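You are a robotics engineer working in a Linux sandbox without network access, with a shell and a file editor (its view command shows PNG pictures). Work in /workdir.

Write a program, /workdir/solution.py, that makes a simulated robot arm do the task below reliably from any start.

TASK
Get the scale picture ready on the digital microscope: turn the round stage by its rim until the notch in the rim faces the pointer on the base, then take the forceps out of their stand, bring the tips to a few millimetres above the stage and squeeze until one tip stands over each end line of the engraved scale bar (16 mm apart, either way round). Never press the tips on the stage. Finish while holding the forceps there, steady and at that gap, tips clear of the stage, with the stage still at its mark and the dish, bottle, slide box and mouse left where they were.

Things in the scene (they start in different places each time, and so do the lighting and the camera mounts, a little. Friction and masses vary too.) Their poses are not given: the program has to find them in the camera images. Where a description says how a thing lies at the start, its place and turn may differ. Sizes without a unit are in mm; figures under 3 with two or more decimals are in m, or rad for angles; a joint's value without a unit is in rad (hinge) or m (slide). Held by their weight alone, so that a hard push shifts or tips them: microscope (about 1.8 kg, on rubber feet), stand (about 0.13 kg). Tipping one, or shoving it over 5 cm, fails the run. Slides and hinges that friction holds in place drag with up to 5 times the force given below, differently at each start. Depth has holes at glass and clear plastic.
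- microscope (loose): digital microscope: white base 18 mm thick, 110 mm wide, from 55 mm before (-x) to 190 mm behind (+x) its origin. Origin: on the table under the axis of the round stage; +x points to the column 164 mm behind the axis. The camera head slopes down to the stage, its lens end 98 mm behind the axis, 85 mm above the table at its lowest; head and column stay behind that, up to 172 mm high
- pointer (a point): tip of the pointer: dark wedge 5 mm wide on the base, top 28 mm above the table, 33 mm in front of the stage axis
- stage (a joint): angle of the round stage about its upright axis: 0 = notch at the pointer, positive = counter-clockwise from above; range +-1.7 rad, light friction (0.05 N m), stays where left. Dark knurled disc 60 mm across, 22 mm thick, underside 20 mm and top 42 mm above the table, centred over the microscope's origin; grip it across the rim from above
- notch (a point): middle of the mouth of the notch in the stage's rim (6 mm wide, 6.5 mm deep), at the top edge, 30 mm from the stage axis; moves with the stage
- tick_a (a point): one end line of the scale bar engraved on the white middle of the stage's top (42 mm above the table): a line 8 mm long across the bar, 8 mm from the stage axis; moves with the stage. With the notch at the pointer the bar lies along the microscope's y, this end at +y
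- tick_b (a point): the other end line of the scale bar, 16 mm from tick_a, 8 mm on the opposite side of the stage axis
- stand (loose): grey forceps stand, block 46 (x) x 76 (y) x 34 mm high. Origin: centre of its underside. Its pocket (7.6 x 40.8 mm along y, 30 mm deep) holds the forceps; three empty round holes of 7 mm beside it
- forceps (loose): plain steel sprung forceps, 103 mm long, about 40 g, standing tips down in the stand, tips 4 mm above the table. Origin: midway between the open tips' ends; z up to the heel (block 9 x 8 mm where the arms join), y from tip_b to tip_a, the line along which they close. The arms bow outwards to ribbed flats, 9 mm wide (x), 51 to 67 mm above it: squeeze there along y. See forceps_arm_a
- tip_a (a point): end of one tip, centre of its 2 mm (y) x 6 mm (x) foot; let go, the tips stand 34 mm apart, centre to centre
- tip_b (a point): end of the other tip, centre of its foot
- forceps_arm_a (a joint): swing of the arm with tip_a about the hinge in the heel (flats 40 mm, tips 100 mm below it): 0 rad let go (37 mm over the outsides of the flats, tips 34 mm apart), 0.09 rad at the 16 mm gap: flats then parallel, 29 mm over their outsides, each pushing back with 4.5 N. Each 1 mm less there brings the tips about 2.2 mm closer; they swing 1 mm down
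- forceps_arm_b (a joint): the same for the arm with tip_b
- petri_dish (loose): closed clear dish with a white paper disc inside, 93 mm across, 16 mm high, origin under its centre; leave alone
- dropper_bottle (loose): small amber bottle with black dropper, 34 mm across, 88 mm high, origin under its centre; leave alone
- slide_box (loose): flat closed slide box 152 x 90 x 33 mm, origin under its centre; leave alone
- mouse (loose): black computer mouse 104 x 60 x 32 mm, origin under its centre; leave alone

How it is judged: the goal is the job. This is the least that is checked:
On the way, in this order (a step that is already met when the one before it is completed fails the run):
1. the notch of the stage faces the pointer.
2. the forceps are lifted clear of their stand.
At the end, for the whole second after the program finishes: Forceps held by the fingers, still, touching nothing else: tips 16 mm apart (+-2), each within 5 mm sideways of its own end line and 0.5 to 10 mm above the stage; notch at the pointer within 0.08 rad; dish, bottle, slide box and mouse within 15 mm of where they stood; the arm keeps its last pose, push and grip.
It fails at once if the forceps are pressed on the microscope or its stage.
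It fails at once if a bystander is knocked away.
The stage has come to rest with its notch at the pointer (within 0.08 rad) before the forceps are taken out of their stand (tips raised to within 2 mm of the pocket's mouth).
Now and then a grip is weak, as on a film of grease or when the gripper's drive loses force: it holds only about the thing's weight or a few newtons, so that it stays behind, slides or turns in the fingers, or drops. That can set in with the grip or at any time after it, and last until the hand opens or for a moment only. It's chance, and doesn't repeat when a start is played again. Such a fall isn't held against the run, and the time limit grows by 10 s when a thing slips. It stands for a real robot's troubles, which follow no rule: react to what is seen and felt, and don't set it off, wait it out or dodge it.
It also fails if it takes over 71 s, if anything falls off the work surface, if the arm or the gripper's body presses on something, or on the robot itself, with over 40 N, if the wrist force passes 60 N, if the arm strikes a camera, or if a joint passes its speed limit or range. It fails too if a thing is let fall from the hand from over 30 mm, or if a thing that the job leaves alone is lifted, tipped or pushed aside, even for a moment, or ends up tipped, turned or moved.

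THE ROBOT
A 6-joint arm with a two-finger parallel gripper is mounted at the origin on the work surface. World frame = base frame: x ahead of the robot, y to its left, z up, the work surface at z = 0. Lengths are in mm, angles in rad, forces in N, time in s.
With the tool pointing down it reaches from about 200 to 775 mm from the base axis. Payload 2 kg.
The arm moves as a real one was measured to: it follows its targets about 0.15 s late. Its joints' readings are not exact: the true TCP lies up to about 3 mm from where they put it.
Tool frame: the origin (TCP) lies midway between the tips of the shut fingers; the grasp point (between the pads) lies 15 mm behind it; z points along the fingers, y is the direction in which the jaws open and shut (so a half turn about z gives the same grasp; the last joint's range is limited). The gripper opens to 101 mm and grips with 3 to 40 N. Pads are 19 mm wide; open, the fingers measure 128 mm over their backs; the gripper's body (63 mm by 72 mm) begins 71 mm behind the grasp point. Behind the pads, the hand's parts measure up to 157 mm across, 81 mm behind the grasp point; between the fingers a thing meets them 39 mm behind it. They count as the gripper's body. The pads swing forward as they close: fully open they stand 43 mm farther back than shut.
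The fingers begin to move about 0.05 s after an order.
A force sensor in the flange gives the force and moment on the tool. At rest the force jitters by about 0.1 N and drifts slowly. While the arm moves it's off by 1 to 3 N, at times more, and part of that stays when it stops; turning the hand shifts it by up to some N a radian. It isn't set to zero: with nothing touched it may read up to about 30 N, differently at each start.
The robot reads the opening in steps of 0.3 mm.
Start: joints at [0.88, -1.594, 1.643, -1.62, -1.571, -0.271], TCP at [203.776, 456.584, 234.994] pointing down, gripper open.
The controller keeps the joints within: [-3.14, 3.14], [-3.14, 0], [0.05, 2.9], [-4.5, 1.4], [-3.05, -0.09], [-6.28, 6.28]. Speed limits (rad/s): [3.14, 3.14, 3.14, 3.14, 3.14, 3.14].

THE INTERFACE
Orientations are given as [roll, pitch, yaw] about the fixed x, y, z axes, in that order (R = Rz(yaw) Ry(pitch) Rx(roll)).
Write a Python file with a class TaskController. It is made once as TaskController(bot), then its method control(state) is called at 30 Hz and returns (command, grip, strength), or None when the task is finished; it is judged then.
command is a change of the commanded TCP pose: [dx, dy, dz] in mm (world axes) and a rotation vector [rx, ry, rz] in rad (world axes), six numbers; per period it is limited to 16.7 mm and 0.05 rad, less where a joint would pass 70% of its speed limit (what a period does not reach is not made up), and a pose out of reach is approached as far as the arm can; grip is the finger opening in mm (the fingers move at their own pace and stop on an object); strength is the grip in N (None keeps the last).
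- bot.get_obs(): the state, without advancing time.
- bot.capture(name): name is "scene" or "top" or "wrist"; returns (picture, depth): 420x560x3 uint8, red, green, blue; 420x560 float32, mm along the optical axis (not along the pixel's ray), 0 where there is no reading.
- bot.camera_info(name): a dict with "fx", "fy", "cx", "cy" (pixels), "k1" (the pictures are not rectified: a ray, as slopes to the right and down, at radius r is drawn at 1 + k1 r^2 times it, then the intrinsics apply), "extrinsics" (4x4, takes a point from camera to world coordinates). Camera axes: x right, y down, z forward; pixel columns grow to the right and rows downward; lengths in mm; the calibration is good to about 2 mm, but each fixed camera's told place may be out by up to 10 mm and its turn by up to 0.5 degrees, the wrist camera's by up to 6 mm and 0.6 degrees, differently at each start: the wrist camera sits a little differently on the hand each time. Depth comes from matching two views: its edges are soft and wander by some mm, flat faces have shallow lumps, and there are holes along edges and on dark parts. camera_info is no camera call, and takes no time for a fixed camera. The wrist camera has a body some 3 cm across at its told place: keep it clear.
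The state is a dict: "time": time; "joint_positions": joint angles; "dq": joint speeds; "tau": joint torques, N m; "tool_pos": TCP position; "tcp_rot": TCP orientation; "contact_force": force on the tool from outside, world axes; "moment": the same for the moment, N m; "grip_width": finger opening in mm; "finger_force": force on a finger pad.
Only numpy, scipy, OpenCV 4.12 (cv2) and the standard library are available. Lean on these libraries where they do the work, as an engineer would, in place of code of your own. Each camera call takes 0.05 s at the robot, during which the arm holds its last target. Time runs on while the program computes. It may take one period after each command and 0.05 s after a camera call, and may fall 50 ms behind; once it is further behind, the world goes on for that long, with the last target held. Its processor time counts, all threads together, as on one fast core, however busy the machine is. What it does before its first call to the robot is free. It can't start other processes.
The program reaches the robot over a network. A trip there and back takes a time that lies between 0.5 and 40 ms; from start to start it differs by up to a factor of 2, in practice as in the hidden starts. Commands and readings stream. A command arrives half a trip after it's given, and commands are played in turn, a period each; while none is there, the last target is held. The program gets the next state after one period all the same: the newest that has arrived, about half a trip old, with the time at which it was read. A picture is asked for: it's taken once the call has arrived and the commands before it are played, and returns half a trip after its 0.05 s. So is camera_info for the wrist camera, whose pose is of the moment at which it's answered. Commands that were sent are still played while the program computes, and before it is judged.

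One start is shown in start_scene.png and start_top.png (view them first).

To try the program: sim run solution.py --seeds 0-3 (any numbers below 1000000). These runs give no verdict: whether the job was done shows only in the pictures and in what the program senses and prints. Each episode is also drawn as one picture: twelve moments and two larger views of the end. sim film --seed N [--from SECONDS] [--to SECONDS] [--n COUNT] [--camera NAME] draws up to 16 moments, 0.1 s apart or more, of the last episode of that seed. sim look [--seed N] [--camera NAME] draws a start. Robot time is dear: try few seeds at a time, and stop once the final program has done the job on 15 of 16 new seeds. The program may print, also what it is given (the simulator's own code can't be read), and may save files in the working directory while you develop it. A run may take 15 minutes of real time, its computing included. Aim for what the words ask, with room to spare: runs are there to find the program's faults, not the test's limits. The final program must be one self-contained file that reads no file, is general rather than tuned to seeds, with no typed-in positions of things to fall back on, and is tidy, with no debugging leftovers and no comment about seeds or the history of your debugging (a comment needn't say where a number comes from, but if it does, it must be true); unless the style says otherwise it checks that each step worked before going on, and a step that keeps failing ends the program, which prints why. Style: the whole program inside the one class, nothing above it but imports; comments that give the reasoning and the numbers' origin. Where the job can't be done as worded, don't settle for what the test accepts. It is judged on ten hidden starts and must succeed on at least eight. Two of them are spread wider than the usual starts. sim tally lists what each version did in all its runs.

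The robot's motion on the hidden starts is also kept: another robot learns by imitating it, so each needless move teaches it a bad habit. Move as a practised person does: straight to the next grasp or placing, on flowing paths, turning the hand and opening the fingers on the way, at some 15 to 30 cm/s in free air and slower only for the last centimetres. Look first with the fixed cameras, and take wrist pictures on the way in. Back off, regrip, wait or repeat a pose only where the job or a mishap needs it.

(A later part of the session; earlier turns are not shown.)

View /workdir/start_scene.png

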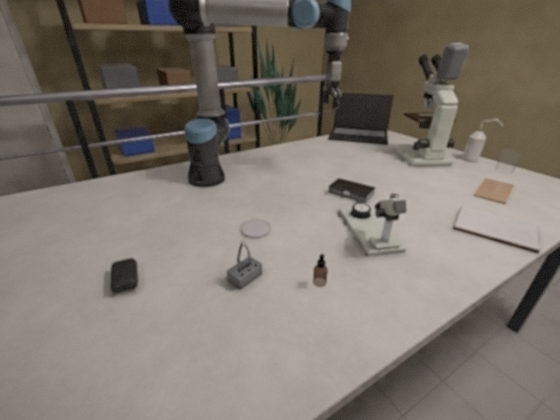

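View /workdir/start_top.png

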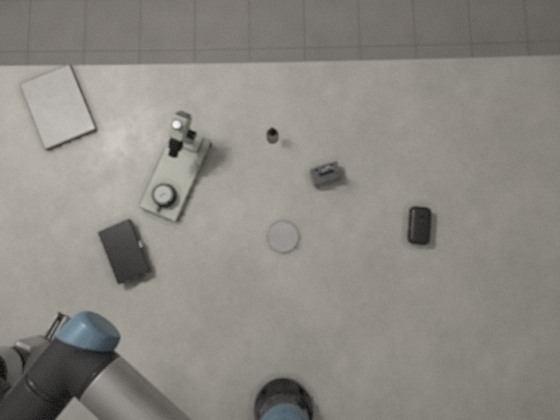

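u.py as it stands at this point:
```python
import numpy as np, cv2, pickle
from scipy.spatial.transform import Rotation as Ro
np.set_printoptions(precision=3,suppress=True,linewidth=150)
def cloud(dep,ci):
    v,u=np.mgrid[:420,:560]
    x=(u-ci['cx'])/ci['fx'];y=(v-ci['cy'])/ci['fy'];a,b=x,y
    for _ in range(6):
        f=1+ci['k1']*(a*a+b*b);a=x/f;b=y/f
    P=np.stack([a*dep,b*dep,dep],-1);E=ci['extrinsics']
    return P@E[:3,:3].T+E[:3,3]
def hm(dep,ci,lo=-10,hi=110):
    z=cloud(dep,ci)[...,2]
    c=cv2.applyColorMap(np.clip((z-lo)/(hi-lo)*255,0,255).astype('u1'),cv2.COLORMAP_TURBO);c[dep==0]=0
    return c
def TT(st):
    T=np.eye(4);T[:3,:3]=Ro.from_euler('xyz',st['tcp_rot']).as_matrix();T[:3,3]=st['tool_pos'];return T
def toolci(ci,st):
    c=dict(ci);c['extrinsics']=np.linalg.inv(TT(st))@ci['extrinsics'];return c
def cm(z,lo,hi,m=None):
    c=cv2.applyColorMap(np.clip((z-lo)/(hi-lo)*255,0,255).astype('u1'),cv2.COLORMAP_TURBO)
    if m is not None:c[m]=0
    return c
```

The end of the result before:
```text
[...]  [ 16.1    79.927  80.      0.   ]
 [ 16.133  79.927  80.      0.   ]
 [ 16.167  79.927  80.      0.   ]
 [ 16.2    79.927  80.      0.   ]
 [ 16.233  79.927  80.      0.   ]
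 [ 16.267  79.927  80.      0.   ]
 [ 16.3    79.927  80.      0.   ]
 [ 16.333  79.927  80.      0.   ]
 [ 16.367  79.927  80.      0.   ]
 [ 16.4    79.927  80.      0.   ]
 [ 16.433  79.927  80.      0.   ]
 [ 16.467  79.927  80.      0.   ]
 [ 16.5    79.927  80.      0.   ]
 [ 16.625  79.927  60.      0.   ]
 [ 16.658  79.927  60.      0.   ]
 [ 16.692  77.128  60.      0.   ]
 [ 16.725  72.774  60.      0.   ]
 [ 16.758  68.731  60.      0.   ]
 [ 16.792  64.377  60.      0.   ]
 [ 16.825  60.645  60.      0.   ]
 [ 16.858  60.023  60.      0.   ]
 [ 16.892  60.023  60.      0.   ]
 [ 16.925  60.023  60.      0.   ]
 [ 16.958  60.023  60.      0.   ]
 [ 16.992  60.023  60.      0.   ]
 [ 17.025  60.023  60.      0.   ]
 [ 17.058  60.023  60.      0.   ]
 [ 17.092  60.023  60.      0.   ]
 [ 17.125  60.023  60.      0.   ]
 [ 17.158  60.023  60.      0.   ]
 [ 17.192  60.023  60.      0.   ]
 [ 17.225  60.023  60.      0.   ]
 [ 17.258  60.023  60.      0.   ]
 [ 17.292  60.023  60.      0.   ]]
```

```bash
cd /workdir; cat > solution.py <<'E'
from types import SimpleNamespace

import cv2
import numpy as np
from scipy import interpolate, ndimage, optimize, spatial
from scipy.spatial.transform import Rotation


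class TaskController:
    """Turns the microscope's stage to its mark, then holds the forceps over the scale bar.

    The job is a generator that yields one command a period. A pose is (x, y, z, yaw, pitch) in
    mm and rad: the jaws always close along a level line, and pitch 0 points the tool down.
    The wrist camera (on the tool's +x side) is kept towards the robot, where it sees the notch
    and the pointer and stays far from the microscope's head.
    Sizes come from the task's description, unless a comment says that they were measured.
    """

    class Failed(Exception):
        """A step did not work and can't be mended; the text says why."""

    DT = 1 / 30
    LAG = 0.2             # the arm follows 0.15 s late, plus a network trip
    SPEED = 300.0         # mm/s in free air
    ACCEL = 800.0         # mm/s^2: under a tenth of gravity, so a light grip is enough
    TURN_SPEED = 1.4      # rad/s: 0.05 rad a period allows 1.5
    TRIES = 3

    STAGE_TOP = 42.0
    STAND_TOP = 34.0

    def __init__(self, bot):
        self.bot = bot
        self.job = self.run()
        self.grip, self.strength = 101.0, 30.0
        self.ray_tables = {}

    def control(self, state):
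        self.state = state
        try:
            return next(self.job, None)
        except self.Failed as why:
            print("Stopped:", why)
            return None

    # ------------------------------------------------------------------ the job

    def run(self):
        self.pose = np.r_[self.state["tool_pos"], self.state["tcp_rot"][2], 0.0]
        self.survey()
        self.calibrate_wrist()
        yield from self.turn_stage()
        yield from self.take_forceps()

    def turn_stage(self):
        self.grip = 80.0
        yield from self.travel([*self.stage[:2], self.STAGE_TOP + 15, self.heading, 0])
        yield from self.wait(self.LAG)
        angle = self.measure_stage(self.look())
        for _ in range(self.TRIES):
            z = self.stage[2] - 12 - self.setback(60)
            grasp = np.array([*self.stage[:2], z, self.heading + angle / 2, 0])
            yield from self.move(self.raised(grasp, 20), grasp)
            self.grip, self.strength = 50.0, 30.0
            yield from self.wait(0.45)
            yield from self.move(grasp - [0, 0, 0, angle, 0])
            yield from self.wait(self.LAG)
            angle = self.measure_stage(self.look())
            self.grip = 72.0
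            yield from self.wait(0.15)
            if abs(angle) < 0.03:
                return
        raise self.Failed("the stage does not turn to its mark")

    def take_forceps(self):
        yield from self.travel([*self.stand[:2], 120, self.stand_heading, 0], opening=55.0)
        yield from self.wait(self.LAG)
        v = self.look()
        self.measure_stand(v)
        grasp = np.array([*self.stand[:2], self.stand[2] + 18 - 3.5, self.stand_heading, 0])
        yield from self.move(self.raised(grasp, 55), self.raised(grasp, 30), grasp)
        yield from self.wait(self.LAG)
        self.look()
        self.grip, self.strength = 31.0, 20.0
        yield from self.wait(0.6)
        self.look()
        yield from self.move(self.raised(grasp, 45))
        yield from self.wait(self.LAG)
        self.look()
        yield from self.travel([*self.stage[:2], self.stage[2] + 45.5 + 25, self.heading, 0], hang=46)
        yield from self.wait(self.LAG)
        self.look()
        yield from self.move(self.raised(self.pose, -19))
        self.grip = 29.0
        yield from self.wait(0.5)
        self.look()

    # ------------------------------------------------------------------ motion

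    @staticmethod
    def setback(opening):
        """How far the pads' ends stand behind the TCP (measured with the wrist camera)."""
        return np.interp(opening, [0, 29, 45, 60, 80, 101], [0, 3.2, 6.8, 11.7, 21.7, 43])

    @staticmethod
    def raised(pose, height):
        return np.add(pose, [0, 0, height, 0, 0])

    @staticmethod
    def rotation(pose):
        return Rotation.from_euler("xyz", [np.pi, pose[4], pose[3]])

    def command(self, pose):
        turn = (self.rotation(pose) * self.rotation(self.pose).inv()).as_rotvec()
        change = np.r_[pose[:3] - self.pose[:3], turn]
        self.pose = pose
        return change, self.grip, self.strength

    def wait(self, seconds):
        for _ in range(round(seconds / self.DT)):
            yield self.command(self.pose)

    def curve(self, *poses):
        """Points on a spline from the present pose to the last one, rounding the ones between."""
        corners = np.array([self.pose, *poses], float)
        k = min(2, len(poses))
        knots = np.r_[[0] * k, np.linspace(0, 1, len(corners) - k + 1), [1] * k]
        along = (1 - np.cos(np.linspace(0, np.pi, 120))) / 2
        return interpolate.BSpline(knots, corners, k)(along)

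    def timed(self, path, speed):
        """One pose a period along the path, from rest to rest, within the speed limits."""
        step = np.diff(path, axis=0)
        # The last joint turns by the hand's turn less the base's; the controller cuts a command
        # short at 2.2 rad/s (70% of 3.14), so 1.9 keeps every command whole.
        base = np.diff(np.unwrap(np.arctan2(path[:, 1], path[:, 0])))
        least = np.max([np.linalg.norm(step[:, :3], axis=1) / speed,
                        np.linalg.norm(step[:, 3:], axis=1) / self.TURN_SPEED,
                        abs(step[:, 3] - base) / 1.9], axis=0)
        clock = np.r_[0, np.cumsum(least + 1e-9)]
        # Averaging this flat-out clock over a window gives the ramps at both ends.
        ramp = min(self.SPEED / self.ACCEL, np.sqrt(clock[-1] * self.SPEED / self.ACCEL))
        window = np.hanning(int(1.4 * ramp / self.DT) + 3)[1:-1]
        rate = np.convolve(np.ones(int(max(clock[-1], ramp) / self.DT) + 1), window)
        times = np.minimum(np.cumsum(rate) / rate.sum(), 1) * clock[-1]
        return interpolate.interp1d(clock, path, axis=0)(times)

    def move(self, *poses, speed=SPEED):
        for pose in self.timed(self.curve(*poses), speed):
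            yield self.command(pose)

    def travel(self, goal, hang=0.0, opening=None):
        """Go to the goal on the lowest arc that clears what the top camera saw on the way."""
        start, goal = self.pose, np.array(goal, float)
        for top in np.arange(max(start[2], goal[2]), 330, 15):
            path = self.curve([*start[:2], top, *start[3:]], [*goal[:2], top, *goal[3:]], goal)
            ends = spatial.distance.cdist(path[:, :2], [start[:2], goal[:2]]).min(axis=1)
            way = path[ends > 12][::2]
            aside = spatial.distance.cdist(way[:, :2], self.obstacles[:, :2])
            underside = np.interp(aside, [35, 60, 80, 81], [-hang, 0, 50, 1000])
            if np.all(way[:, 2:3] + underside > self.obstacles[:, 2] + 15):
                break
        for pose in self.timed(path, self.SPEED):
            if opening is not None and np.linalg.norm(pose[:3] - start[:3]) > 60:
                self.grip = opening
            yield self.command(pose)

    # ------------------------------------------------------------------ cameras

    def rays(self, name, info):
        """Each pixel's ray at unit depth, with the lens distortion undone."""
        if name not in self.ray_tables:
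            v, u = np.mgrid[:420, :560]
            x, y = (u - info["cx"]) / info["fx"], (v - info["cy"]) / info["fy"]
            drawn, scale = x * x + y * y, 1.0
            for _ in range(3):
                scale = 1 + info["k1"] * drawn / scale**2
            self.ray_tables[name] = np.dstack([x / scale, y / scale, np.ones_like(x)]).astype("f4")
        return self.ray_tables[name]

    def cloud(self, name, info, depth, frame):
        """A point for each pixel in the given frame, NaN where there is no depth."""
        depth = np.where(depth > 0, depth, np.nan).astype("f4")
        return cv2.transform(self.rays(name, info) * depth[..., None], frame[:3])

    def tool_frame(self):
        state = self.bot.get_obs()
        frame = np.eye(4)
        frame[:3, :3] = Rotation.from_euler("xyz", state["tcp_rot"]).as_matrix()
        frame[:3, 3] = state["tool_pos"]
        return frame

    def look(self):
        """A wrist picture, with its points in the world."""
        picture, depth = self.bot.capture("wrist")
        tool = self.tool_frame()
        camera = tool @ self.mount
        return SimpleNamespace(grey=cv2.cvtColor(picture, cv2.COLOR_RGB2GRAY).astype("f4"), depth=depth,
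                               points=self.cloud("wrist", self.lens, depth, camera),
                               tool=tool, camera=camera)

    def sample(self, view, image, points):
        """The image's values where the world points appear in a wrist view."""
        local = (points - view.camera[:3, 3]) @ view.camera[:3, :3]
        x, y = local[..., 0] / local[..., 2], local[..., 1] / local[..., 2]
        lens = self.lens
        scale = 1 + lens["k1"] * (x * x + y * y)
        pixels = [y * scale * lens["fy"] + lens["cy"], x * scale * lens["fx"] + lens["cx"]]
        return ndimage.map_coordinates(image, pixels, order=1, mode="nearest")

    @staticmethod
    def level(angle):
        """Level unit vectors at the given headings."""
        return np.stack([np.cos(angle), np.sin(angle), np.zeros_like(angle)], axis=-1)

    @staticmethod
    def nearest_half_turn(angle, to):
        return to + (angle - to + np.pi / 2) % np.pi - np.pi / 2

    @staticmethod
    def fit_plane(points):
        """(a, b, c) of z = ax + by + c through the bulk of the points."""
        terms = np.c_[points[:, :2], np.ones(len(points))]
        keep = np.ones(len(points), bool)
        for band in (10, 6, 4):
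            plane = np.linalg.lstsq(terms[keep], points[keep, 2], rcond=None)[0]
            keep = abs(terms @ plane - points[:, 2]) < band
        return plane

    @staticmethod
    def blobs(points, mask, least):
        labels, _ = ndimage.label(mask)
        found = (points[box][labels[box] == i + 1] for i, box in enumerate(ndimage.find_objects(labels)))
        found = (blob[np.isfinite(blob[:, 2])] for blob in found)
        return [blob for blob in found if len(blob) >= least]

    @staticmethod
    def outline(points):
        """Centre, short side, long side and the short side's heading of the points' rectangle."""
        centre, (a, b), degrees = cv2.minAreaRect(points[:, :2].astype("f4"))
        return np.array(centre), min(a, b), max(a, b), np.radians(degrees + (0 if a < b else 90))

    def survey(self):
        """Find the stage and the stand to a centimetre or two in the top camera's depth."""
        info = self.bot.camera_info("top")
        points = self.cloud("top", info, self.bot.capture("top")[1], info["extrinsics"])
        reach = np.hypot(points[..., 0], points[..., 1])
        points[~((reach > 200) & (reach < 1000))] = np.nan
        # Heights are taken from the table as seen, since the camera's told place is off.
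        plane = self.fit_plane(points[abs(points[..., 2]) < 30][::20])
        points[..., 2] -= points[..., :2] @ plane[:2] + plane[2]
        height = cv2.medianBlur(np.nan_to_num(points[..., 2]), 3)
        # The arm is higher than anything on the table; its blurred edge goes with it.
        height[cv2.dilate((height > 210).astype("u1"), np.ones((9, 9), "u1")) > 0] = 0
        tall = points[height > 25]
        self.obstacles = tall[np.isfinite(tall[:, 2])][::3]

        # The stage is the 60 mm disc with the camera head behind it (150 mm, as measured).
        stages = []
        heads = [blob[:, :2].mean(axis=0) for blob in self.blobs(points, height > 110, 150)]
        for blob in self.blobs(points, height > 31, 100):
            centre, short, long, _ = self.outline(blob)
            for head in heads:
                back = head - centre
                misfit = abs(short - 60) + abs(long - 60) + abs(np.linalg.norm(back) - 150) / 2
                stages.append((misfit, *centre, np.arctan2(back[1], back[0]) + np.pi))
        if not stages or min(stages)[0] > 35:
            raise self.Failed("the top camera does not show the microscope")
        _, x, y, self.heading = min(stages)
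        self.stage = np.array([x, y, self.STAGE_TOP])

        # The stand is the 46 x 76 mm block with something standing in it.
        stands = []
        for blob in self.blobs(points, height > 24, 100):
            block = blob[blob[:, 2] < 42]
            if len(block) > 100:
                centre, short, long, heading = self.outline(block)
                empty = np.sum(blob[:, 2] > 50) < 3
                stands.append((abs(short - 46) + abs(long - 76) + 15 * empty, *centre, heading))
        if not stands or min(stands)[0] > 30:
            raise self.Failed("the top camera does not show the forceps' stand")
        _, x, y, heading = min(stands)
        self.stand = np.array([x, y, self.STAND_TOP])
        self.stand_heading = self.nearest_half_turn(heading, np.pi)

    def calibrate_wrist(self):
        """Correct the wrist camera's told mount: its tilt by the table, its place by the open hand."""
        self.lens = self.bot.camera_info("wrist")
        depth = self.bot.capture("wrist")[1]
        tool = self.tool_frame()
        mount = np.linalg.inv(tool) @ self.lens["extrinsics"]
        points = self.cloud("wrist", self.lens, depth, mount)
        a, b, _ = self.fit_plane(points[abs(points[..., 2] - tool[2, 3]) < 15][::20])
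        mount[:3, :3] = Rotation.from_rotvec([-b, a, 0]).as_matrix() @ mount[:3, :3]

        points = self.cloud("wrist", self.lens, depth, mount)
        x, y, z = points[points[..., 2] < -30].T
        plate = np.median(x[(abs(y) < 15) & (abs(z + 112) < 8)])
        pads = (abs(z + 57) < 7) & (abs(x - plate + 13) < 4)
        middle = np.mean([np.median(y[pads & (abs(y - side) < 10)]) for side in (-50, 50)])
        edge = np.percentile(z[(abs(y - middle) < 18) & (abs(x - plate) < 1) & (z < -70)], 99.5)
        # The hand's cover plate lies at x = 12.8 and ends at z = -94.5 in the tool frame
        # (measured by turning the hand over the stage, and against the shut fingertips).
        error = np.array([plate - 12.8, middle, edge + 94.5])
        if not np.linalg.norm(error) < 14:
            raise self.Failed("the wrist camera does not show the hand where it should be")
        mount[:3, 3] -= error
        self.mount = mount

    def fit_sides(self, view, top, centre, heading, sides):
        """Refine the centre and heading of a level rectangular face from its edges in depth.

        sides lists (turn from the heading, distance from the centre) of the edges to use.
        """
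        z = view.points[..., 2]
        face = cv2.morphologyEx((abs(z - top) < 3).astype("u1"), cv2.MORPH_CLOSE, np.ones((3, 3), "u1"))
        # Only an edge that drops away is the face's own; the others are things in front of it.
        drops = cv2.dilate((z < top - 8).astype("u1"), np.ones((9, 9), "u1"))
        edge = view.points[(face > cv2.erode(face, None)) & (drops > 0) & np.isfinite(z)]
        edge = edge[np.linalg.norm(edge[:, :2] - centre[:2], axis=1) < 2.2 * sides[0][1] + 4]
        turns, distances = np.array(sides).T
        if len(edge) < 60:
            return centre, heading

        def misfit(p):
            out = (edge[:, :2] - p[:2]) @ self.level(p[2] + turns)[:, :2].T - distances - p[3]
            return np.r_[out.max(axis=1), p[3]]

        fit = optimize.least_squares(misfit, [*centre[:2], heading, 0], loss="cauchy", x_scale=[1, 1, 0.02, 1])
        return np.r_[fit.x[:2], top], fit.x[2]

    def find_disc(self, view):
        """Update the stage's centre and height from the edge of its white middle."""
        points = view.points[::2, ::2].reshape(-1, 3)
        near = points[(np.linalg.norm(points[:, :2] - self.stage[:2], axis=1) < 55)
                      & (abs(points[:, 2] - self.stage[2]) < 8)]
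        if len(near) < 200:
            raise self.Failed("the wrist camera does not show the stage")
        top = np.median(near[:, 2])
        centre = np.r_[self.outline(near[abs(near[:, 2] - top) < 1.5])[0], top]
        spokes = self.level(np.linspace(0, 2 * np.pi, 90, endpoint=False))
        radii = np.arange(17, 29, 0.1)  # the white middle's radius was measured as 23 mm
        grey = self.sample(view, view.grey, centre + spokes[:, None] * radii[:, None])
        edge = spokes[:, :2] * radii[ndimage.gaussian_filter1d(grey, 5, order=1).argmin(axis=1), None]
        fit = optimize.least_squares(lambda c: np.linalg.norm(edge - c, axis=1) - 23, [0, 0],
                                     loss="cauchy", f_scale=0.4)
        if np.mean(abs(fit.fun) < 0.7) < 0.4:
            raise self.Failed("the stage's white middle can't be made out")
        self.stage = centre + [*fit.x, 0]

    def measure_stage(self, view):
        """Update the microscope's pose and return the stage's angle from its mark."""
        self.find_disc(view)
        # The base's long edges give the pointer's heading better than the short pointer does.
        sides = [(0, 55), (np.pi / 2, 55), (-np.pi / 2, 55)]
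        _, self.heading = self.fit_sides(view, self.stage[2] - 24, self.stage, self.heading, sides)

        # The engraving (a 16 mm bar, 8 mm end lines) gives the angle but for a half turn.
        run = np.linspace(-1, 1, 17)
        ahead, across = np.r_[0 * run, 4 * run, 4 * run], np.r_[8 * run, 0 * run + 8, 0 * run - 8]
        angles = np.arange(-np.pi / 2, np.pi / 2, 0.005)
        notch = self.level(self.heading + angles)[:, None]
        bar = self.level(self.heading + angles + np.pi / 2)[:, None]
        lines = cv2.morphologyEx(view.grey, cv2.MORPH_BLACKHAT, np.ones((7, 7), "u1"))
        ink = self.sample(view, lines, self.stage + ahead[:, None] * notch + across[:, None] * bar)
        angle = angles[ndimage.gaussian_filter1d(ink.mean(axis=1), 5, mode="wrap").argmax()]

        # Near the ends of the +-1.7 rad range both halves are possible: the notch's dip decides.
        def dip(a):
            rim = self.stage + self.level(self.heading + a + 0.08 * run)[:, None] * (26 + 1.5 * run[:, None])
            return np.mean(~(self.sample(view, view.points[..., 2], rim) > self.stage[2] - 1.5))

        return max((a for a in (angle, angle - np.copysign(np.pi, angle)) if abs(a) < 1.78), key=dip)

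    def measure_stand(self, view):
        """Update the stand's pose from its top face."""
        points = view.points
        table = self.stage[2] - self.STAGE_TOP
        near = np.hypot(points[..., 0] - self.stand[0], points[..., 1] - self.stand[1]) < 75
        faces = self.blobs(points, near & (abs(points[..., 2] - table - self.STAND_TOP) < 5), 1000)
        if not faces:
            raise self.Failed("the wrist camera does not show the forceps' stand")
        face = min(faces, key=lambda f: np.linalg.norm(f[:, :2].mean(axis=0) - self.stand[:2]))
        centre, _, _, heading = self.outline(face)
        sides = [(0, 23), (np.pi / 2, 38), (np.pi, 23), (-np.pi / 2, 38)]
        heading = self.nearest_half_turn(heading, self.stand_heading)
        self.stand, self.stand_heading = self.fit_sides(view, np.median(face[:, 2]), centre, heading, sides)
E
cat > wrap.txt <<'E'


import pickle
_Base = TaskController
class _Bot:
    def __init__(s,b): s.b=b; s.pics=[]; s.info={}
    def get_obs(s): return s.b.get_obs()
    def camera_info(s,n):
        s.info[n]=s.b.camera_info(n); return s.info[n]
    def capture(s,n):
        r=s.b.capture(n); s.pics.append((n,*r,dict(s.b.get_obs()))); return r
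class TaskController(_Base):
    def __init__(s,bot):
        super().__init__(_Bot(bot)); s.log=[]; np.set_printoptions(precision=3,suppress=True,linewidth=150)
    def control(s,st):
        try: r=super().control(st)
        except Exception:
            import traceback; print(traceback.format_exc()); r=None
        s.log.append((dict(st),s.pose.copy(),s.grip))
        if r is None:
            fn='d/r_%d.pkl'%int(s.bot.info['top']['extrinsics'][0][3]*1000); print('FILE',fn,'w',st['grip_width'],'ff',st['finger_force'])
            keep={k:getattr(s,k,None) for k in ('mount','lens','stage','heading','stand','stand_heading','obstacles')}
            pickle.dump((s.log,s.bot.pics,s.bot.info,keep),open(fn,'wb'))
        return r
def _trace(n,*attrs):
    f=getattr(_Base,n,None)
    if f is None: return
    def g(s,*a,**k):
        r=f(s,*a,**k); print('%.1f'%s.state['time'],n,'' if r is None or hasattr(r,'send') else r,*[np.round(getattr(s,x),3) for x in attrs]); return r
    setattr(TaskController,n,g)
_trace('measure_stage','stage','heading');_trace('measure_stand','stand','stand_heading')
for _n in ('forceps_in_hand','forceps_in_stand','find_fallen','put_back','pick_up','take_from_stand','tip_gap','check_tips'): _trace(_n)
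E
cat > go.sh <<'E'
cat solution.py wrap.txt $2 > dev.py; sim run dev.py --seeds $1 > out.txt; cat out.txt
awk '/^seed [0-9]+:/{s=$2+0} /FILE/{system("mv "$2" d/e"s".pkl")}' out.txt
E
cat >> u.py <<'E'
def load(i):
    import solution
    log,pics,info,keep=pickle.load(open(f'd/e{i}.pkl','rb'))
    class B:
        k=0
        def capture(s,n): return pics[s.k][1:3]
        def get_obs(s): return pics[s.k][3]
        def camera_info(s,n): return info[n]
    c=solution.TaskController(B());c.__dict__.update(keep)
    def view(k):
        c.bot.k=k;c.state=pics[k][3];return c.look()
    return c,view,log,pics
def trace(log,t0=0,t1=99,step=2):
    f0=log[0][0]['contact_force'];m0=log[0][0]['moment']
    for s,p,g in log[::step]:
        if t0<=s['time']<=t1: print('%.2f'%s['time'],s['tool_pos'].round(1),(p[:3]-s['tool_pos']).round(1),p[3:].round(2),'F',(s['contact_force']-f0).round(1),'Mz %.2f'%(s['moment']-m0)[2],'g %.1f %.1f %.2f'%(g,s['grip_width'],s['finger_force']))
E
bash go.sh 0-2; python3 -c "
from u import *
trace(load(0)[2],step=3)
r=[]
for i in range(3):
    c,view,log,pics=load(i)
    z=lambda a:cv2.resize(a[150:350,215:345],None,fx=2.6,fy=2.6,interpolation=cv2.INTER_CUBIC)
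    r.append(np.hstack([z(pics[k][1][...,::-1]) for k in (-4,-3,-2,-1)]+[z(cm(pics[-2][2],120,270,pics[-2][2]==0))]))
cv2.imwrite('a.png',np.vstack(r))"
```

View /workdir/a.png

```text
seed 0: ran (13.92 s)
  peaks (forces smoothed over 0.04 s; joint_speed as a share of its limit): {'wrist_N': 14.97, 'joint_speed': 0.59}
  printed:
    2.5 measure_stage 0.46920367320505996 [480.417 197.939  39.34 ] 2.75
    4.8 measure_stage 0.004203673205069869 [480.681 197.545  39.161] 2.75
    6.9 measure_stand  [524.939 -63.831  30.461] 3.881
    FILE d/r_353295.pkl w 29.234 ff 4.143831431865692
seed 1: ran (17.34 s)
  peaks (forces smoothed over 0.04 s; joint_speed as a share of its limit): {'wrist_N': 11.23, 'joint_speed': 0.52}
  printed:
    3.5 measure_stage 1.0442036732050477 [ 485.045 -185.052   39.753] 3.044
    6.4 measure_stage 0.004203673205069869 [ 485.507 -185.709   39.685] 3.042
    9.3 measure_stand  [525.282 335.95   31.047] 2.817
    FILE d/r_329953.pkl w 29.234 ff 4.092571958899498
seed 2: ran (3.93 s)
  peaks (forces smoothed over 0.04 s; joint_speed as a share of its limit): {'wrist_N': 1.03, 'joint_speed': 0.59}
  printed:
    Stopped: the stage's white middle can't be made out
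    FILE d/r_344726.pkl w 79.927 ff 0.0
seed 0 drawn, picture: /workdir/pics/film_13_0.png
seed 1 drawn, picture: /workdir/pics/film_13_1.png
seed 2 drawn, picture: /workdir/pics/film_13_2.png
3 run
0.00 [203.8 456.6 235. ] [ 0. -0.  0.] [1.15 0.  ] F [0. 0. 0.] Mz 0.00 g 80.0 100.8 0.00
0.26 [203.8 456.6 235.1] [ 1.3 -1.2 -0.1] [1.16 0.  ] F [-0.1  0.3  0. ] Mz 0.01 g 80.0 99.5 0.00
0.36 [204.1 456.3 235. ] [ 7.1 -6.5 -0. ] [1.19 0.  ] F [-0.4  0.1  0.1] Mz 0.00 g 80.0 92.4 0.00
0.46 [206.5 454.1 235. ] [ 18.2 -16.6  -0. ] [1.27 0.  ] F [-1.2  0.6 -0. ] Mz -0.01 g 80.0 81.8 0.00
0.56 [213.8 447.4 234.9] [ 30.3 -27.6   0.1] [1.38 0.  ] F [-2.1  1.7 -0.6] Mz 0.00 g 80.0 79.9 0.00
0.66 [227.7 435.1 235. ] [ 38.2 -35.   -0. ] [1.5 0. ] F [-2.3  1.4 -0. ] Mz -0.01 g 80.0 79.9 0.00
0.76 [246.6 418.2 235.1] [ 41.3 -38.1  -0.1] [1.62 0.  ] F [-3.6 -0.2  0.6] Mz -0.01 g 80.0 79.9 0.00
0.86 [267.7 399.2 235. ] [ 42.1 -39.   -0.1] [1.74 0.  ] F [-2.1 -0.9 -0.2] Mz 0.00 g 80.0 79.9 0.00
0.96 [289.5 379.6 235.1] [ 42.2 -39.4  -0.1] [1.86 0.  ] F [-3.9 -0.2 -0.3] Mz -0.00 g 80.0 79.9 0.00
1.06 [311.3 359.7 235. ] [ 42.3 -39.4  -0.2] [1.98 0.  ] F [-4.   0.7 -0.1] Mz 0.00 g 80.0 79.9 0.00
1.16 [333.2 339.8 235. ] [ 42.3 -39.4  -2.1] [2.11 0.  ] F [-4.1 -0.2 -0. ] Mz 0.02 g 80.0 79.9 0.00
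1.26 [355.1 319.9 234.4] [ 42.  -39.2  -6.3] [2.23 0.  ] F [-5.3 -0.5  0. ] Mz 0.02 g 80.0 79.9 0.00
1.36 [376.9 300.1 232. ] [ 41.2 -38.5 -12.5] [2.34 0.  ] F [-5.6  0.4 -0.6] Mz 0.02 g 80.0 79.9 0.00
1.46 [398.4 280.5 226.8] [ 39.4 -36.8 -20.2] [2.45 0.  ] F [-5.8 -2.  -0.4] Mz 0.03 g 80.0 79.9 0.00
1.56 [419.2 261.7 217.8] [ 35.9 -33.7 -29.3] [2.55 0.  ] F [-7.  -1.9  0.5] Mz 0.04 g 80.0 79.9 0.00
1.66 [438.6 244.1 204.4] [ 30.5 -28.8 -38.7] [2.62 0.  ] F [-6.  -2.9  1.2] Mz 0.04 g 80.0 79.9 0.00
1.76 [455.5 228.7 186.1] [ 23.5 -22.5 -46.7] [2.68 0.  ] F [-6.5 -3.3 -0.1] Mz 0.04 g 80.0 79.9 0.00
1.86 [469.1 216.2 163.3] [ 16.2 -15.7 -52.1] [2.72 0.  ] F [-5.8 -4.9  0.3] Mz 0.05 g 80.0 79.9 0.00
1.96 [478.9 207.2 137.3] [  9.3  -9.4 -52. ] [2.73 0.  ] F [-5.7 -5.2  0.3] Mz 0.07 g 80.0 79.9 0.00
2.06 [485.  201.5 110.1] [  4.1  -4.5 -43. ] [2.74 0.  ] F [-6.4 -4.5 -0. ] Mz 0.06 g 80.0 79.9 0.00
2.16 [487.8 198.5  85.9] [  1.4  -1.6 -27.2] [2.74 0.  ] F [-6.9 -4.4 -0.9] Mz 0.06 g 80.0 79.9 0.00
2.26 [488.7 197.4  69.2] [  0.6  -0.4 -12.1] [2.74 0.  ] F [-6.5 -4.3 -0.4] Mz 0.05 g 80.0 79.9 0.00
2.36 [488.9 197.   60.9] [ 0.3 -0.1 -3.9] [2.74 0.  ] F [-6.9 -4.3 -0.7] Mz 0.06 g 80.0 79.9 0.00
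2.46 [489.1 197.   58. ] [ 0.1 -0.1 -1. ] [2.74 0.  ] F [-6.6 -4.4 -0.1] Mz 0.05 g 80.0 79.9 0.00
2.63 [489.2 197.   57.1] [-0.  -0.  -0.2] [2.74 0.  ] F [-6.8 -4.4  0.3] Mz 0.04 g 80.0 79.9 0.00
2.73 [489.2 197.   57. ] [-0.8  0.1 -2. ] [2.76 0.  ] F [-6.7 -4.4  0.1] Mz 0.06 g 80.0 79.9 0.00
2.83 [489.1 197.   56.5] [-2.8  0.2 -7.5] [2.82 0.  ] F [-6.4 -4.5  0.6] Mz 0.06 g 80.0 79.9 0.00
2.93 [488.  197.1  53.7] [ -4.9   0.5 -15.6] [2.91 0.  ] F [-6.1 -4.4  0.8] Mz 0.06 g 80.0 79.9 0.00
3.03 [486.  197.4  47.3] [ -5.2   0.5 -23.4] [2.97 0.  ] F [-6.1 -5.5  1.4] Mz 0.06 g 80.0 79.9 0.00
3.13 [483.3 197.7  36.2] [ -2.9   0.2 -19.5] [2.98 0.  ] F [-7.  -5.5  0.3] Mz 0.07 g 80.0 79.9 0.00
3.23 [481.2 197.9  24.7] [-0.8  0.1 -9.1] [2.98 0.  ] F [-6.6 -6.1 -0.9] Mz 0.08 g 80.0 79.9 0.00
3.33 [480.5 197.9  18.5] [-0.1  0.  -2.8] [2.98 0.  ] F [-6.7 -5.9 -0.4] Mz 0.08 g 50.0 79.9 0.00
3.43 [480.4 197.9  16.4] [ 0.   0.  -0.7] [2.98 0.  ] F [-6.9 -5.9 -0.3] Mz 0.07 g 50.0 69.7 0.00
3.53 [480.5 197.9  16. ] [-0.1  0.1 -0.4] [2.98 0.  ] F [-15.2  -7.7  15.8] Mz 0.02 g 50.0 58.8 26.33
3.63 [480.5 197.9  16.1] [-0.   0.1 -0.5] [2.98 0.  ] F [-13.4  -7.6  12. ] Mz -0.02 g 50.0 58.8 27.24
3.73 [480.5 197.9  16.2] [-0.1  0.1 -0.5] [2.98 0.  ] F [-13.2  -7.5  12.2] Mz -0.04 g 50.0 58.8 27.24
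3.83 [480.5 197.9  16.1] [-0.   0.1 -0.5] [2.98 0.  ] F [-13.5  -7.8  12.4] Mz -0.04 g 50.0 58.8 27.25
3.93 [480.5 197.9  16.1] [-0.   0.  -0.5] [2.93 0.  ] F [-13.5  -7.6  11.9] Mz 0.20 g 50.0 58.8 27.25
4.03 [480.4 197.9  16.1] [-0.   0.1 -0.5] [2.85 0.  ] F [-13.4  -7.4  12.7] Mz 0.21 g 50.0 58.8 27.25
4.13 [480.5 197.9  16.2] [-0.1  0.1 -0.5] [2.73 0.  ] F [-12.8  -8.7  12.7] Mz 0.22 g 50.0 58.8 27.26
4.23 [480.5 197.8  16.1] [-0.   0.1 -0.5] [2.62 0.  ] F [-12.9  -7.9  12.9] Mz 0.22 g 50.0 58.8 27.29
4.33 [480.4 197.8  16.2] [-0.   0.1 -0.5] [2.55 0.  ] F [-13.5  -6.7  12.9] Mz 0.20 g 50.0 58.8 27.32
4.43 [480.4 197.8  16.1] [-0.   0.2 -0.5] [2.52 0.  ] F [-13.2  -5.9  13.2] Mz 0.20 g 50.0 58.8 27.35
4.53 [480.5 197.8  16.2] [-0.   0.2 -0.5] [2.52 0.  ] F [-12.9  -5.7  13. ] Mz 0.19 g 50.0 58.8 27.37
4.63 [480.5 197.8  16.2] [-0.   0.2 -0.5] [2.52 0.  ] F [-13.   -5.6  13.4] Mz 0.18 g 50.0 58.8 27.38
4.73 [480.4 197.8  16.1] [-0.   0.2 -0.5] [2.52 0.  ] F [-12.9  -5.9  13.4] Mz 0.17 g 50.0 58.8 27.38
4.91 [480.4 197.7  16.1] [-0.   0.2 -0.5] [2.52 0.  ] F [-12.7  -5.8  13.1] Mz 0.18 g 72.0 58.8 27.38
5.01 [480.4 198.   15.8] [-0.  -0.1  0.1] [2.52 0.  ] F [-6.6 -3.4  0.2] Mz 0.05 g 72.0 69.0 0.00
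5.11 [480.4 198.   15.7] [ 0.  -0.1  3.5] [2.52 0.  ] F [-6.7 -3.4  0.2] Mz 0.04 g 72.0 71.8 0.00
5.21 [480.4 197.9  16.7] [ 0.2 -0.7 13.9] [2.52 0.  ] F [-6.5 -3.6 -0.7] Mz 0.04 g 72.0 71.8 0.00
5.31 [480.2 197.7  21.5] [ 1.2 -4.5 29.8] [2.54 0.  ] F [-6.  -3.5 -2.1] Mz 0.05 g 72.0 71.8 0.00
5.41 [480.5 196.3  34. ] [  3.3 -14.7  42.3] [2.6 0. ] F [-6.9 -2.2 -2.1] Mz 0.04 g 55.0 71.8 0.00
5.51 [482.  190.9  54.2] [  6.  -29.7  42.7] [2.71 0.  ] F [-6.9 -3.1 -0.8] Mz 0.04 g 55.0 70.0 0.00
5.61 [485.1 178.2  76.8] [  8.2 -42.1  33. ] [2.85 0.  ] F [-6.6 -2.3 -0.1] Mz 0.05 g 55.0 57.5 0.00
5.71 [489.4 158.3  95.7] [  9.  -47.6  20.7] [2.98 0.  ] F [-6.2 -4.7  1.2] Mz 0.05 g 55.0 55.0 0.00
5.81 [494.4 134.5 108.3] [  9.3 -49.2  11.1] [3.12 0.  ] F [-6.3 -4.6  0.6] Mz 0.07 g 55.0 55.0 0.00
5.91 [499.4 109.5 115.4] [  9.6 -49.6   4.6] [3.25 0.  ] F [-6.4 -5.8  0.5] Mz 0.07 g 55.0 55.0 0.00
6.01 [504.6  84.2 118.7] [  9.7 -49.8   1.3] [3.39 0.  ] F [-6.6 -5.6  0.7] Mz 0.08 g 55.0 55.0 0.00
6.11 [509.8  58.8 119.7] [  9.8 -50.    0.3] [3.53 0.  ] F [-6.4 -6.8  0.3] Mz 0.09 g 55.0 55.0 0.00
6.21 [515.   33.4 119.9] [  9.8 -50.    0.1] [3.66 0.  ] F [-7.  -8.2  0.1] Mz 0.09 g 55.0 55.0 0.00
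6.31 [520.3   7.8 120. ] [  9.3 -47.2  -0. ] [3.79 0.  ] F [-6.8 -9.1 -0.3] Mz 0.09 g 55.0 55.0 0.00
6.41 [525.4 -17.  120.1] [  7.4 -38.2  -0.1] [3.87 0.  ] F [-5.4 -9.3 -0.3] Mz 0.12 g 55.0 55.0 0.00
6.51 [529.6 -38.4 120. ] [  4.7 -24.   -0. ] [3.91 0.  ] F [ -6.1 -10.5  -0.4] Mz 0.10 g 55.0 55.0 0.00
6.61 [532.5 -53.  120. ] [  2.1 -10.9   0. ] [3.92 0.  ] F [ -4.6 -10.4  -0.4] Mz 0.10 g 55.0 55.0 0.00
6.71 [534.  -60.4 120. ] [ 0.7 -3.5  0. ] [3.92 0.  ] F [ -3.8 -10.1   0. ] Mz 0.11 g 55.0 55.0 0.00
6.81 [534.4 -63.  120. ] [ 0.2 -0.9  0. ] [3.92 0.  ] F [ -4.3 -10.2  -0.3] Mz 0.10 g 55.0 55.0 0.00
6.99 [534.6 -63.8 120. ] [-0.1 -0.1 -0.3] [3.92 0.  ] F [-4.1 -9.5 -0. ] Mz 0.10 g 55.0 55.0 0.00
7.09 [534.6 -63.9 120. ] [-1.6 -0.  -3.5] [3.91 0.  ] F [-4.6 -9.5 -0.2] Mz 0.11 g 55.0 55.0 0.00
7.19 [534.2 -63.9 119. ] [ -5.6   0.  -13.2] [3.89 0.  ] F [-3.8 -9.6  0.7] Mz 0.11 g 55.0 55.0 0.00
7.29 [532.3 -64.  114.3] [ -7.3   0.1 -27.4] [3.88 0.  ] F [ -4.3 -10.3   0.7] Mz 0.10 g 55.0 55.0 0.00
7.39 [528.6 -64.  102.7] [ -3.7   0.1 -36.6] [3.88 0.  ] F [-4.6 -9.9  2.1] Mz 0.11 g 55.0 55.0 0.00
7.49 [526.3 -64.   84.8] [ -1.4   0.1 -33.1] [3.88 0.  ] F [-4.6 -9.6  1.2] Mz 0.11 g 55.0 55.0 0.00
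7.59 [525.4 -63.9  66.4] [ -0.4   0.  -20.6] [3.88 0.  ] F [ -4.3 -10.1  -0.5] Mz 0.09 g 55.0 55.0 0.00
7.69 [524.9 -63.8  53.5] [ 0.1 -0.1 -8.5] [3.88 0.  ] F [-4.3 -9.8 -0.3] Mz 0.10 g 55.0 55.0 0.00
7.79 [524.8 -63.8  47.5] [ 0.1 -0.1 -2.6] [3.88 0.  ] F [-4.1 -9.8 -0.2] Mz 0.10 g 55.0 55.0 0.00
7.89 [524.9 -63.8  45.6] [ 0.1 -0.1 -0.6] [3.88 0.  ] F [ -4.  -10.1   0.4] Mz 0.10 g 55.0 55.0 0.00
8.07 [524.9 -63.8  45. ] [ 0.  -0.  -0.1] [3.88 0.  ] F [ -4.3 -10.1   0.5] Mz 0.11 g 31.0 55.0 0.00
8.17 [524.9 -63.8  45. ] [ 0. -0. -0.] [3.88 0.  ] F [ -4.2 -10.1   0.3] Mz 0.11 g 31.0 44.8 0.00
8.27 [525.1 -63.9  45.1] [-0.2  0.  -0.2] [3.88 0.  ] F [-4.3 -9.8  8.3] Mz 0.11 g 31.0 32.3 4.03
8.37 [525.3 -64.   45.4] [-0.4  0.1 -0.5] [3.88 0.  ] F [ -4.4 -10.3   5.7] Mz 0.10 g 31.0 31.4 3.88
8.47 [525.3 -64.   45.4] [-0.4  0.1 -0.5] [3.88 0.  ] F [ -4.5 -10.2   5.9] Mz 0.11 g 31.0 31.4 3.89
8.57 [525.3 -63.9  45.4] [-0.4  0.1 -0.5] [3.88 0.  ] F [ -4.3 -10.1   5.8] Mz 0.11 g 31.0 31.4 3.89
8.74 [525.3 -64.   45.5] [-0.4  0.2  0.9] [3.88 0.  ] F [ -4.5 -10.3   5.9] Mz 0.09 g 31.0 31.4 3.89
8.84 [525.2 -63.9  45.6] [-0.2  0.1  9.2] [3.88 0.  ] F [ -4.3 -10.2   2. ] Mz 0.09 g 31.0 31.1 3.13
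8.94 [524.7 -63.7  48.3] [ 0.2 -0.2 21.9] [3.88 0.  ] F [ -4.7 -10.5  -1.6] Mz 0.10 g 31.0 31.1 2.81
9.04 [524.7 -63.7  57.5] [ 0.2 -0.1 26.5] [3.88 0.  ] F [ -4.5 -10.3  -1.3] Mz 0.10 g 31.0 31.1 2.81
9.14 [525.  -63.9  71.1] [-0.1  0.  18.4] [3.88 0.  ] F [ -3.9 -10.   -0.3] Mz 0.11 g 31.0 31.1 2.81
9.24 [525.2 -63.9  82.5] [-0.3  0.1  7.5] [3.88 0.  ] F [ -4.3 -10.   -0.4] Mz 0.10 g 31.0 31.1 2.80
9.34 [525.1 -63.9  87.9] [-0.2  0.   2.1] [3.88 0.  ] F [-3.8 -9.9 -0.7] Mz 0.11 g 31.0 31.1 2.80
9.44 [525.  -63.8  89.5] [-0.1  0.   0.5] [3.88 0.  ] F [ -4.6 -10.1  -0.6] Mz 0.11 g 31.0 31.1 2.81
9.62 [525.  -63.8  90. ] [-0.  -0.   1.8] [3.88 0.  ] F [ -4.2 -10.3  -1.2] Mz 0.10 g 31.0 31.1 2.81
9.72 [524.9 -63.8  90.3] [0.  0.2 9.6] [3.88 0.  ] F [ -4.4 -10.5  -1.5] Mz 0.11 g 31.0 31.1 2.81
9.82 [524.7 -63.6  93.4] [-0.1  1.7 24.5] [3.87 0.  ] F [ -3.9 -10.1  -1.9] Mz 0.11 g 31.0 31.1 2.81
9.92 [524.6 -63.2 103.2] [-1.   7.1 40.1] [3.85 0.  ] F [ -4.3 -10.1  -2.3] Mz 0.11 g 31.0 31.1 2.81
10.02 [524.4 -60.7 121.3] [-2.9 17.5 48. ] [3.79 0.  ] F [ -4.8 -10.   -2.4] Mz 0.10 g 31.0 31.1 2.81
10.12 [523.5 -53.8 145.3] [-5.5 30.7 45. ] [3.7 0. ] F [ -3.2 -11.1  -2. ] Mz 0.12 g 31.0 31.1 2.81
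10.22 [521.6 -40.3 169.4] [-7.8 42.6 34.8] [3.59 0.  ] F [ -5.4 -10.5  -0.4] Mz 0.10 g 31.0 31.1 2.81
10.32 [518.3 -20.1 189.2] [-9.3 50.5 22.6] [3.47 0.  ] F [ -5.1 -11.2  -0.2] Mz 0.09 g 31.0 31.1 2.80
10.42 [514.1   4.8 202.8] [-10.   54.4  11.8] [3.35 0.  ] F [-5.6 -9.5  0.6] Mz 0.10 g 31.0 31.1 2.80
10.52 [509.4  32.3 210.4] [-10.2  55.9   3.5] [3.22 0.  ] F [-5.7 -9.6 -0.1] Mz 0.10 g 31.0 31.1 2.80
10.62 [504.6  60.8 213.4] [-10.2  56.1  -3.6] [3.1 0. ] F [-5.9 -9.2 -0.2] Mz 0.09 g 31.0 31.1 2.80
10.72 [499.6  89.7 212.7] [-10.   54.8 -11.9] [2.98 0.  ] F [-6.3 -8.2  1.4] Mz 0.09 g 31.0 31.1 2.80
10.82 [494.9 118.  208.1] [ -9.3  50.8 -23.1] [2.87 0.  ] F [-7.1 -8.1  0.1] Mz 0.08 g 31.0 31.1 2.80
10.92 [490.4 144.9 198.3] [ -7.8  41.4 -36.2] [2.8 0. ] F [-5.9 -6.4  0.2] Mz 0.07 g 31.0 31.1 2.80
11.02 [486.5 168.  182. ] [ -5.4  26.8 -44.4] [2.76 0.  ] F [-6.5 -5.4  0.9] Mz 0.08 g 31.0 31.1 2.80
11.12 [483.6 184.3 159.9] [ -2.9  12.9 -40.3] [2.75 0.  ] F [-7.6 -5.  -0.4] Mz 0.06 g 31.0 31.1 2.81
11.22 [481.8 192.9 137.7] [ -1.1   4.6 -26.3] [2.75 0.  ] F [-7.7 -3.6 -2.1] Mz 0.07 g 31.0 31.1 2.81
11.32 [480.8 196.2 121.6] [ -0.2   1.3 -11.9] [2.75 0.  ] F [-7.1 -5.  -1.1] Mz 0.06 g 31.0 31.1 2.81
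11.42 [480.5 197.2 113.4] [ 0.2  0.3 -3.7] [2.75 0.  ] F [-6.7 -5.2 -1.2] Mz 0.06 g 31.0 31.1 2.81
11.52 [480.6 197.5 110.6] [ 0.1  0.1 -1. ] [2.75 0.  ] F [-6.8 -4.6 -0.4] Mz 0.06 g 31.0 31.1 2.81
11.70 [480.6 197.6 109.7] [ 0.  -0.1 -0.8] [2.75 0.  ] F [-6.7 -4.6 -0.3] Mz 0.05 g 31.0 31.1 2.81
11.80 [480.6 197.6 109.5] [ 0.  -0.  -7.6] [2.75 0.  ] F [-6.4 -4.4  0.3] Mz 0.05 g 31.0 31.1 2.81
11.90 [480.8 197.6 107.2] [ -0.1  -0.1 -14.4] [2.75 0.  ] F [-6.2 -4.8  0.4] Mz 0.04 g 31.0 31.1 2.81
12.00 [480.8 197.6 100.4] [-0.1 -0.  -9.8] [2.75 0.  ] F [-6.5 -4.9 -0.4] Mz 0.06 g 31.0 31.1 2.81
12.10 [480.6 197.6  94. ] [ 0.1 -0.  -3.3] [2.75 0.  ] F [-6.8 -4.7 -0.8] Mz 0.07 g 29.0 31.1 2.81
12.20 [480.6 197.6  91.5] [ 0.1 -0.  -0.9] [2.75 0.  ] F [-6.6 -4.6 -0.2] Mz 0.06 g 29.0 29.2 4.14
12.30 [480.6 197.6  90.8] [ 0.1 -0.  -0.2] [2.75 0.  ] F [-7.  -4.2 -0.3] Mz 0.05 g 29.0 29.2 4.14
12.40 [480.6 197.6  90.7] [ 0. -0. -0.] [2.75 0.  ] F [-7.  -4.3  0.1] Mz 0.06 g 29.0 29.2 4.14
12.50 [480.7 197.6  90.7] [ 0. -0. -0.] [2.75 0.  ] F [-6.7 -4.4  0.2] Mz 0.06 g 29.0 29.2 4.14
Traceback (most recent call last):
  File "<string>", line 8, in <module>
    r.append(np.hstack([z(pics[k][1][...,::-1]) for k in (-4,-3,-2,-1)]+[z(cm(pics[-2][2],120,270,pics[-2][2]==0))]))
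                          ~~~~^^^
IndexError: list index out of range
```

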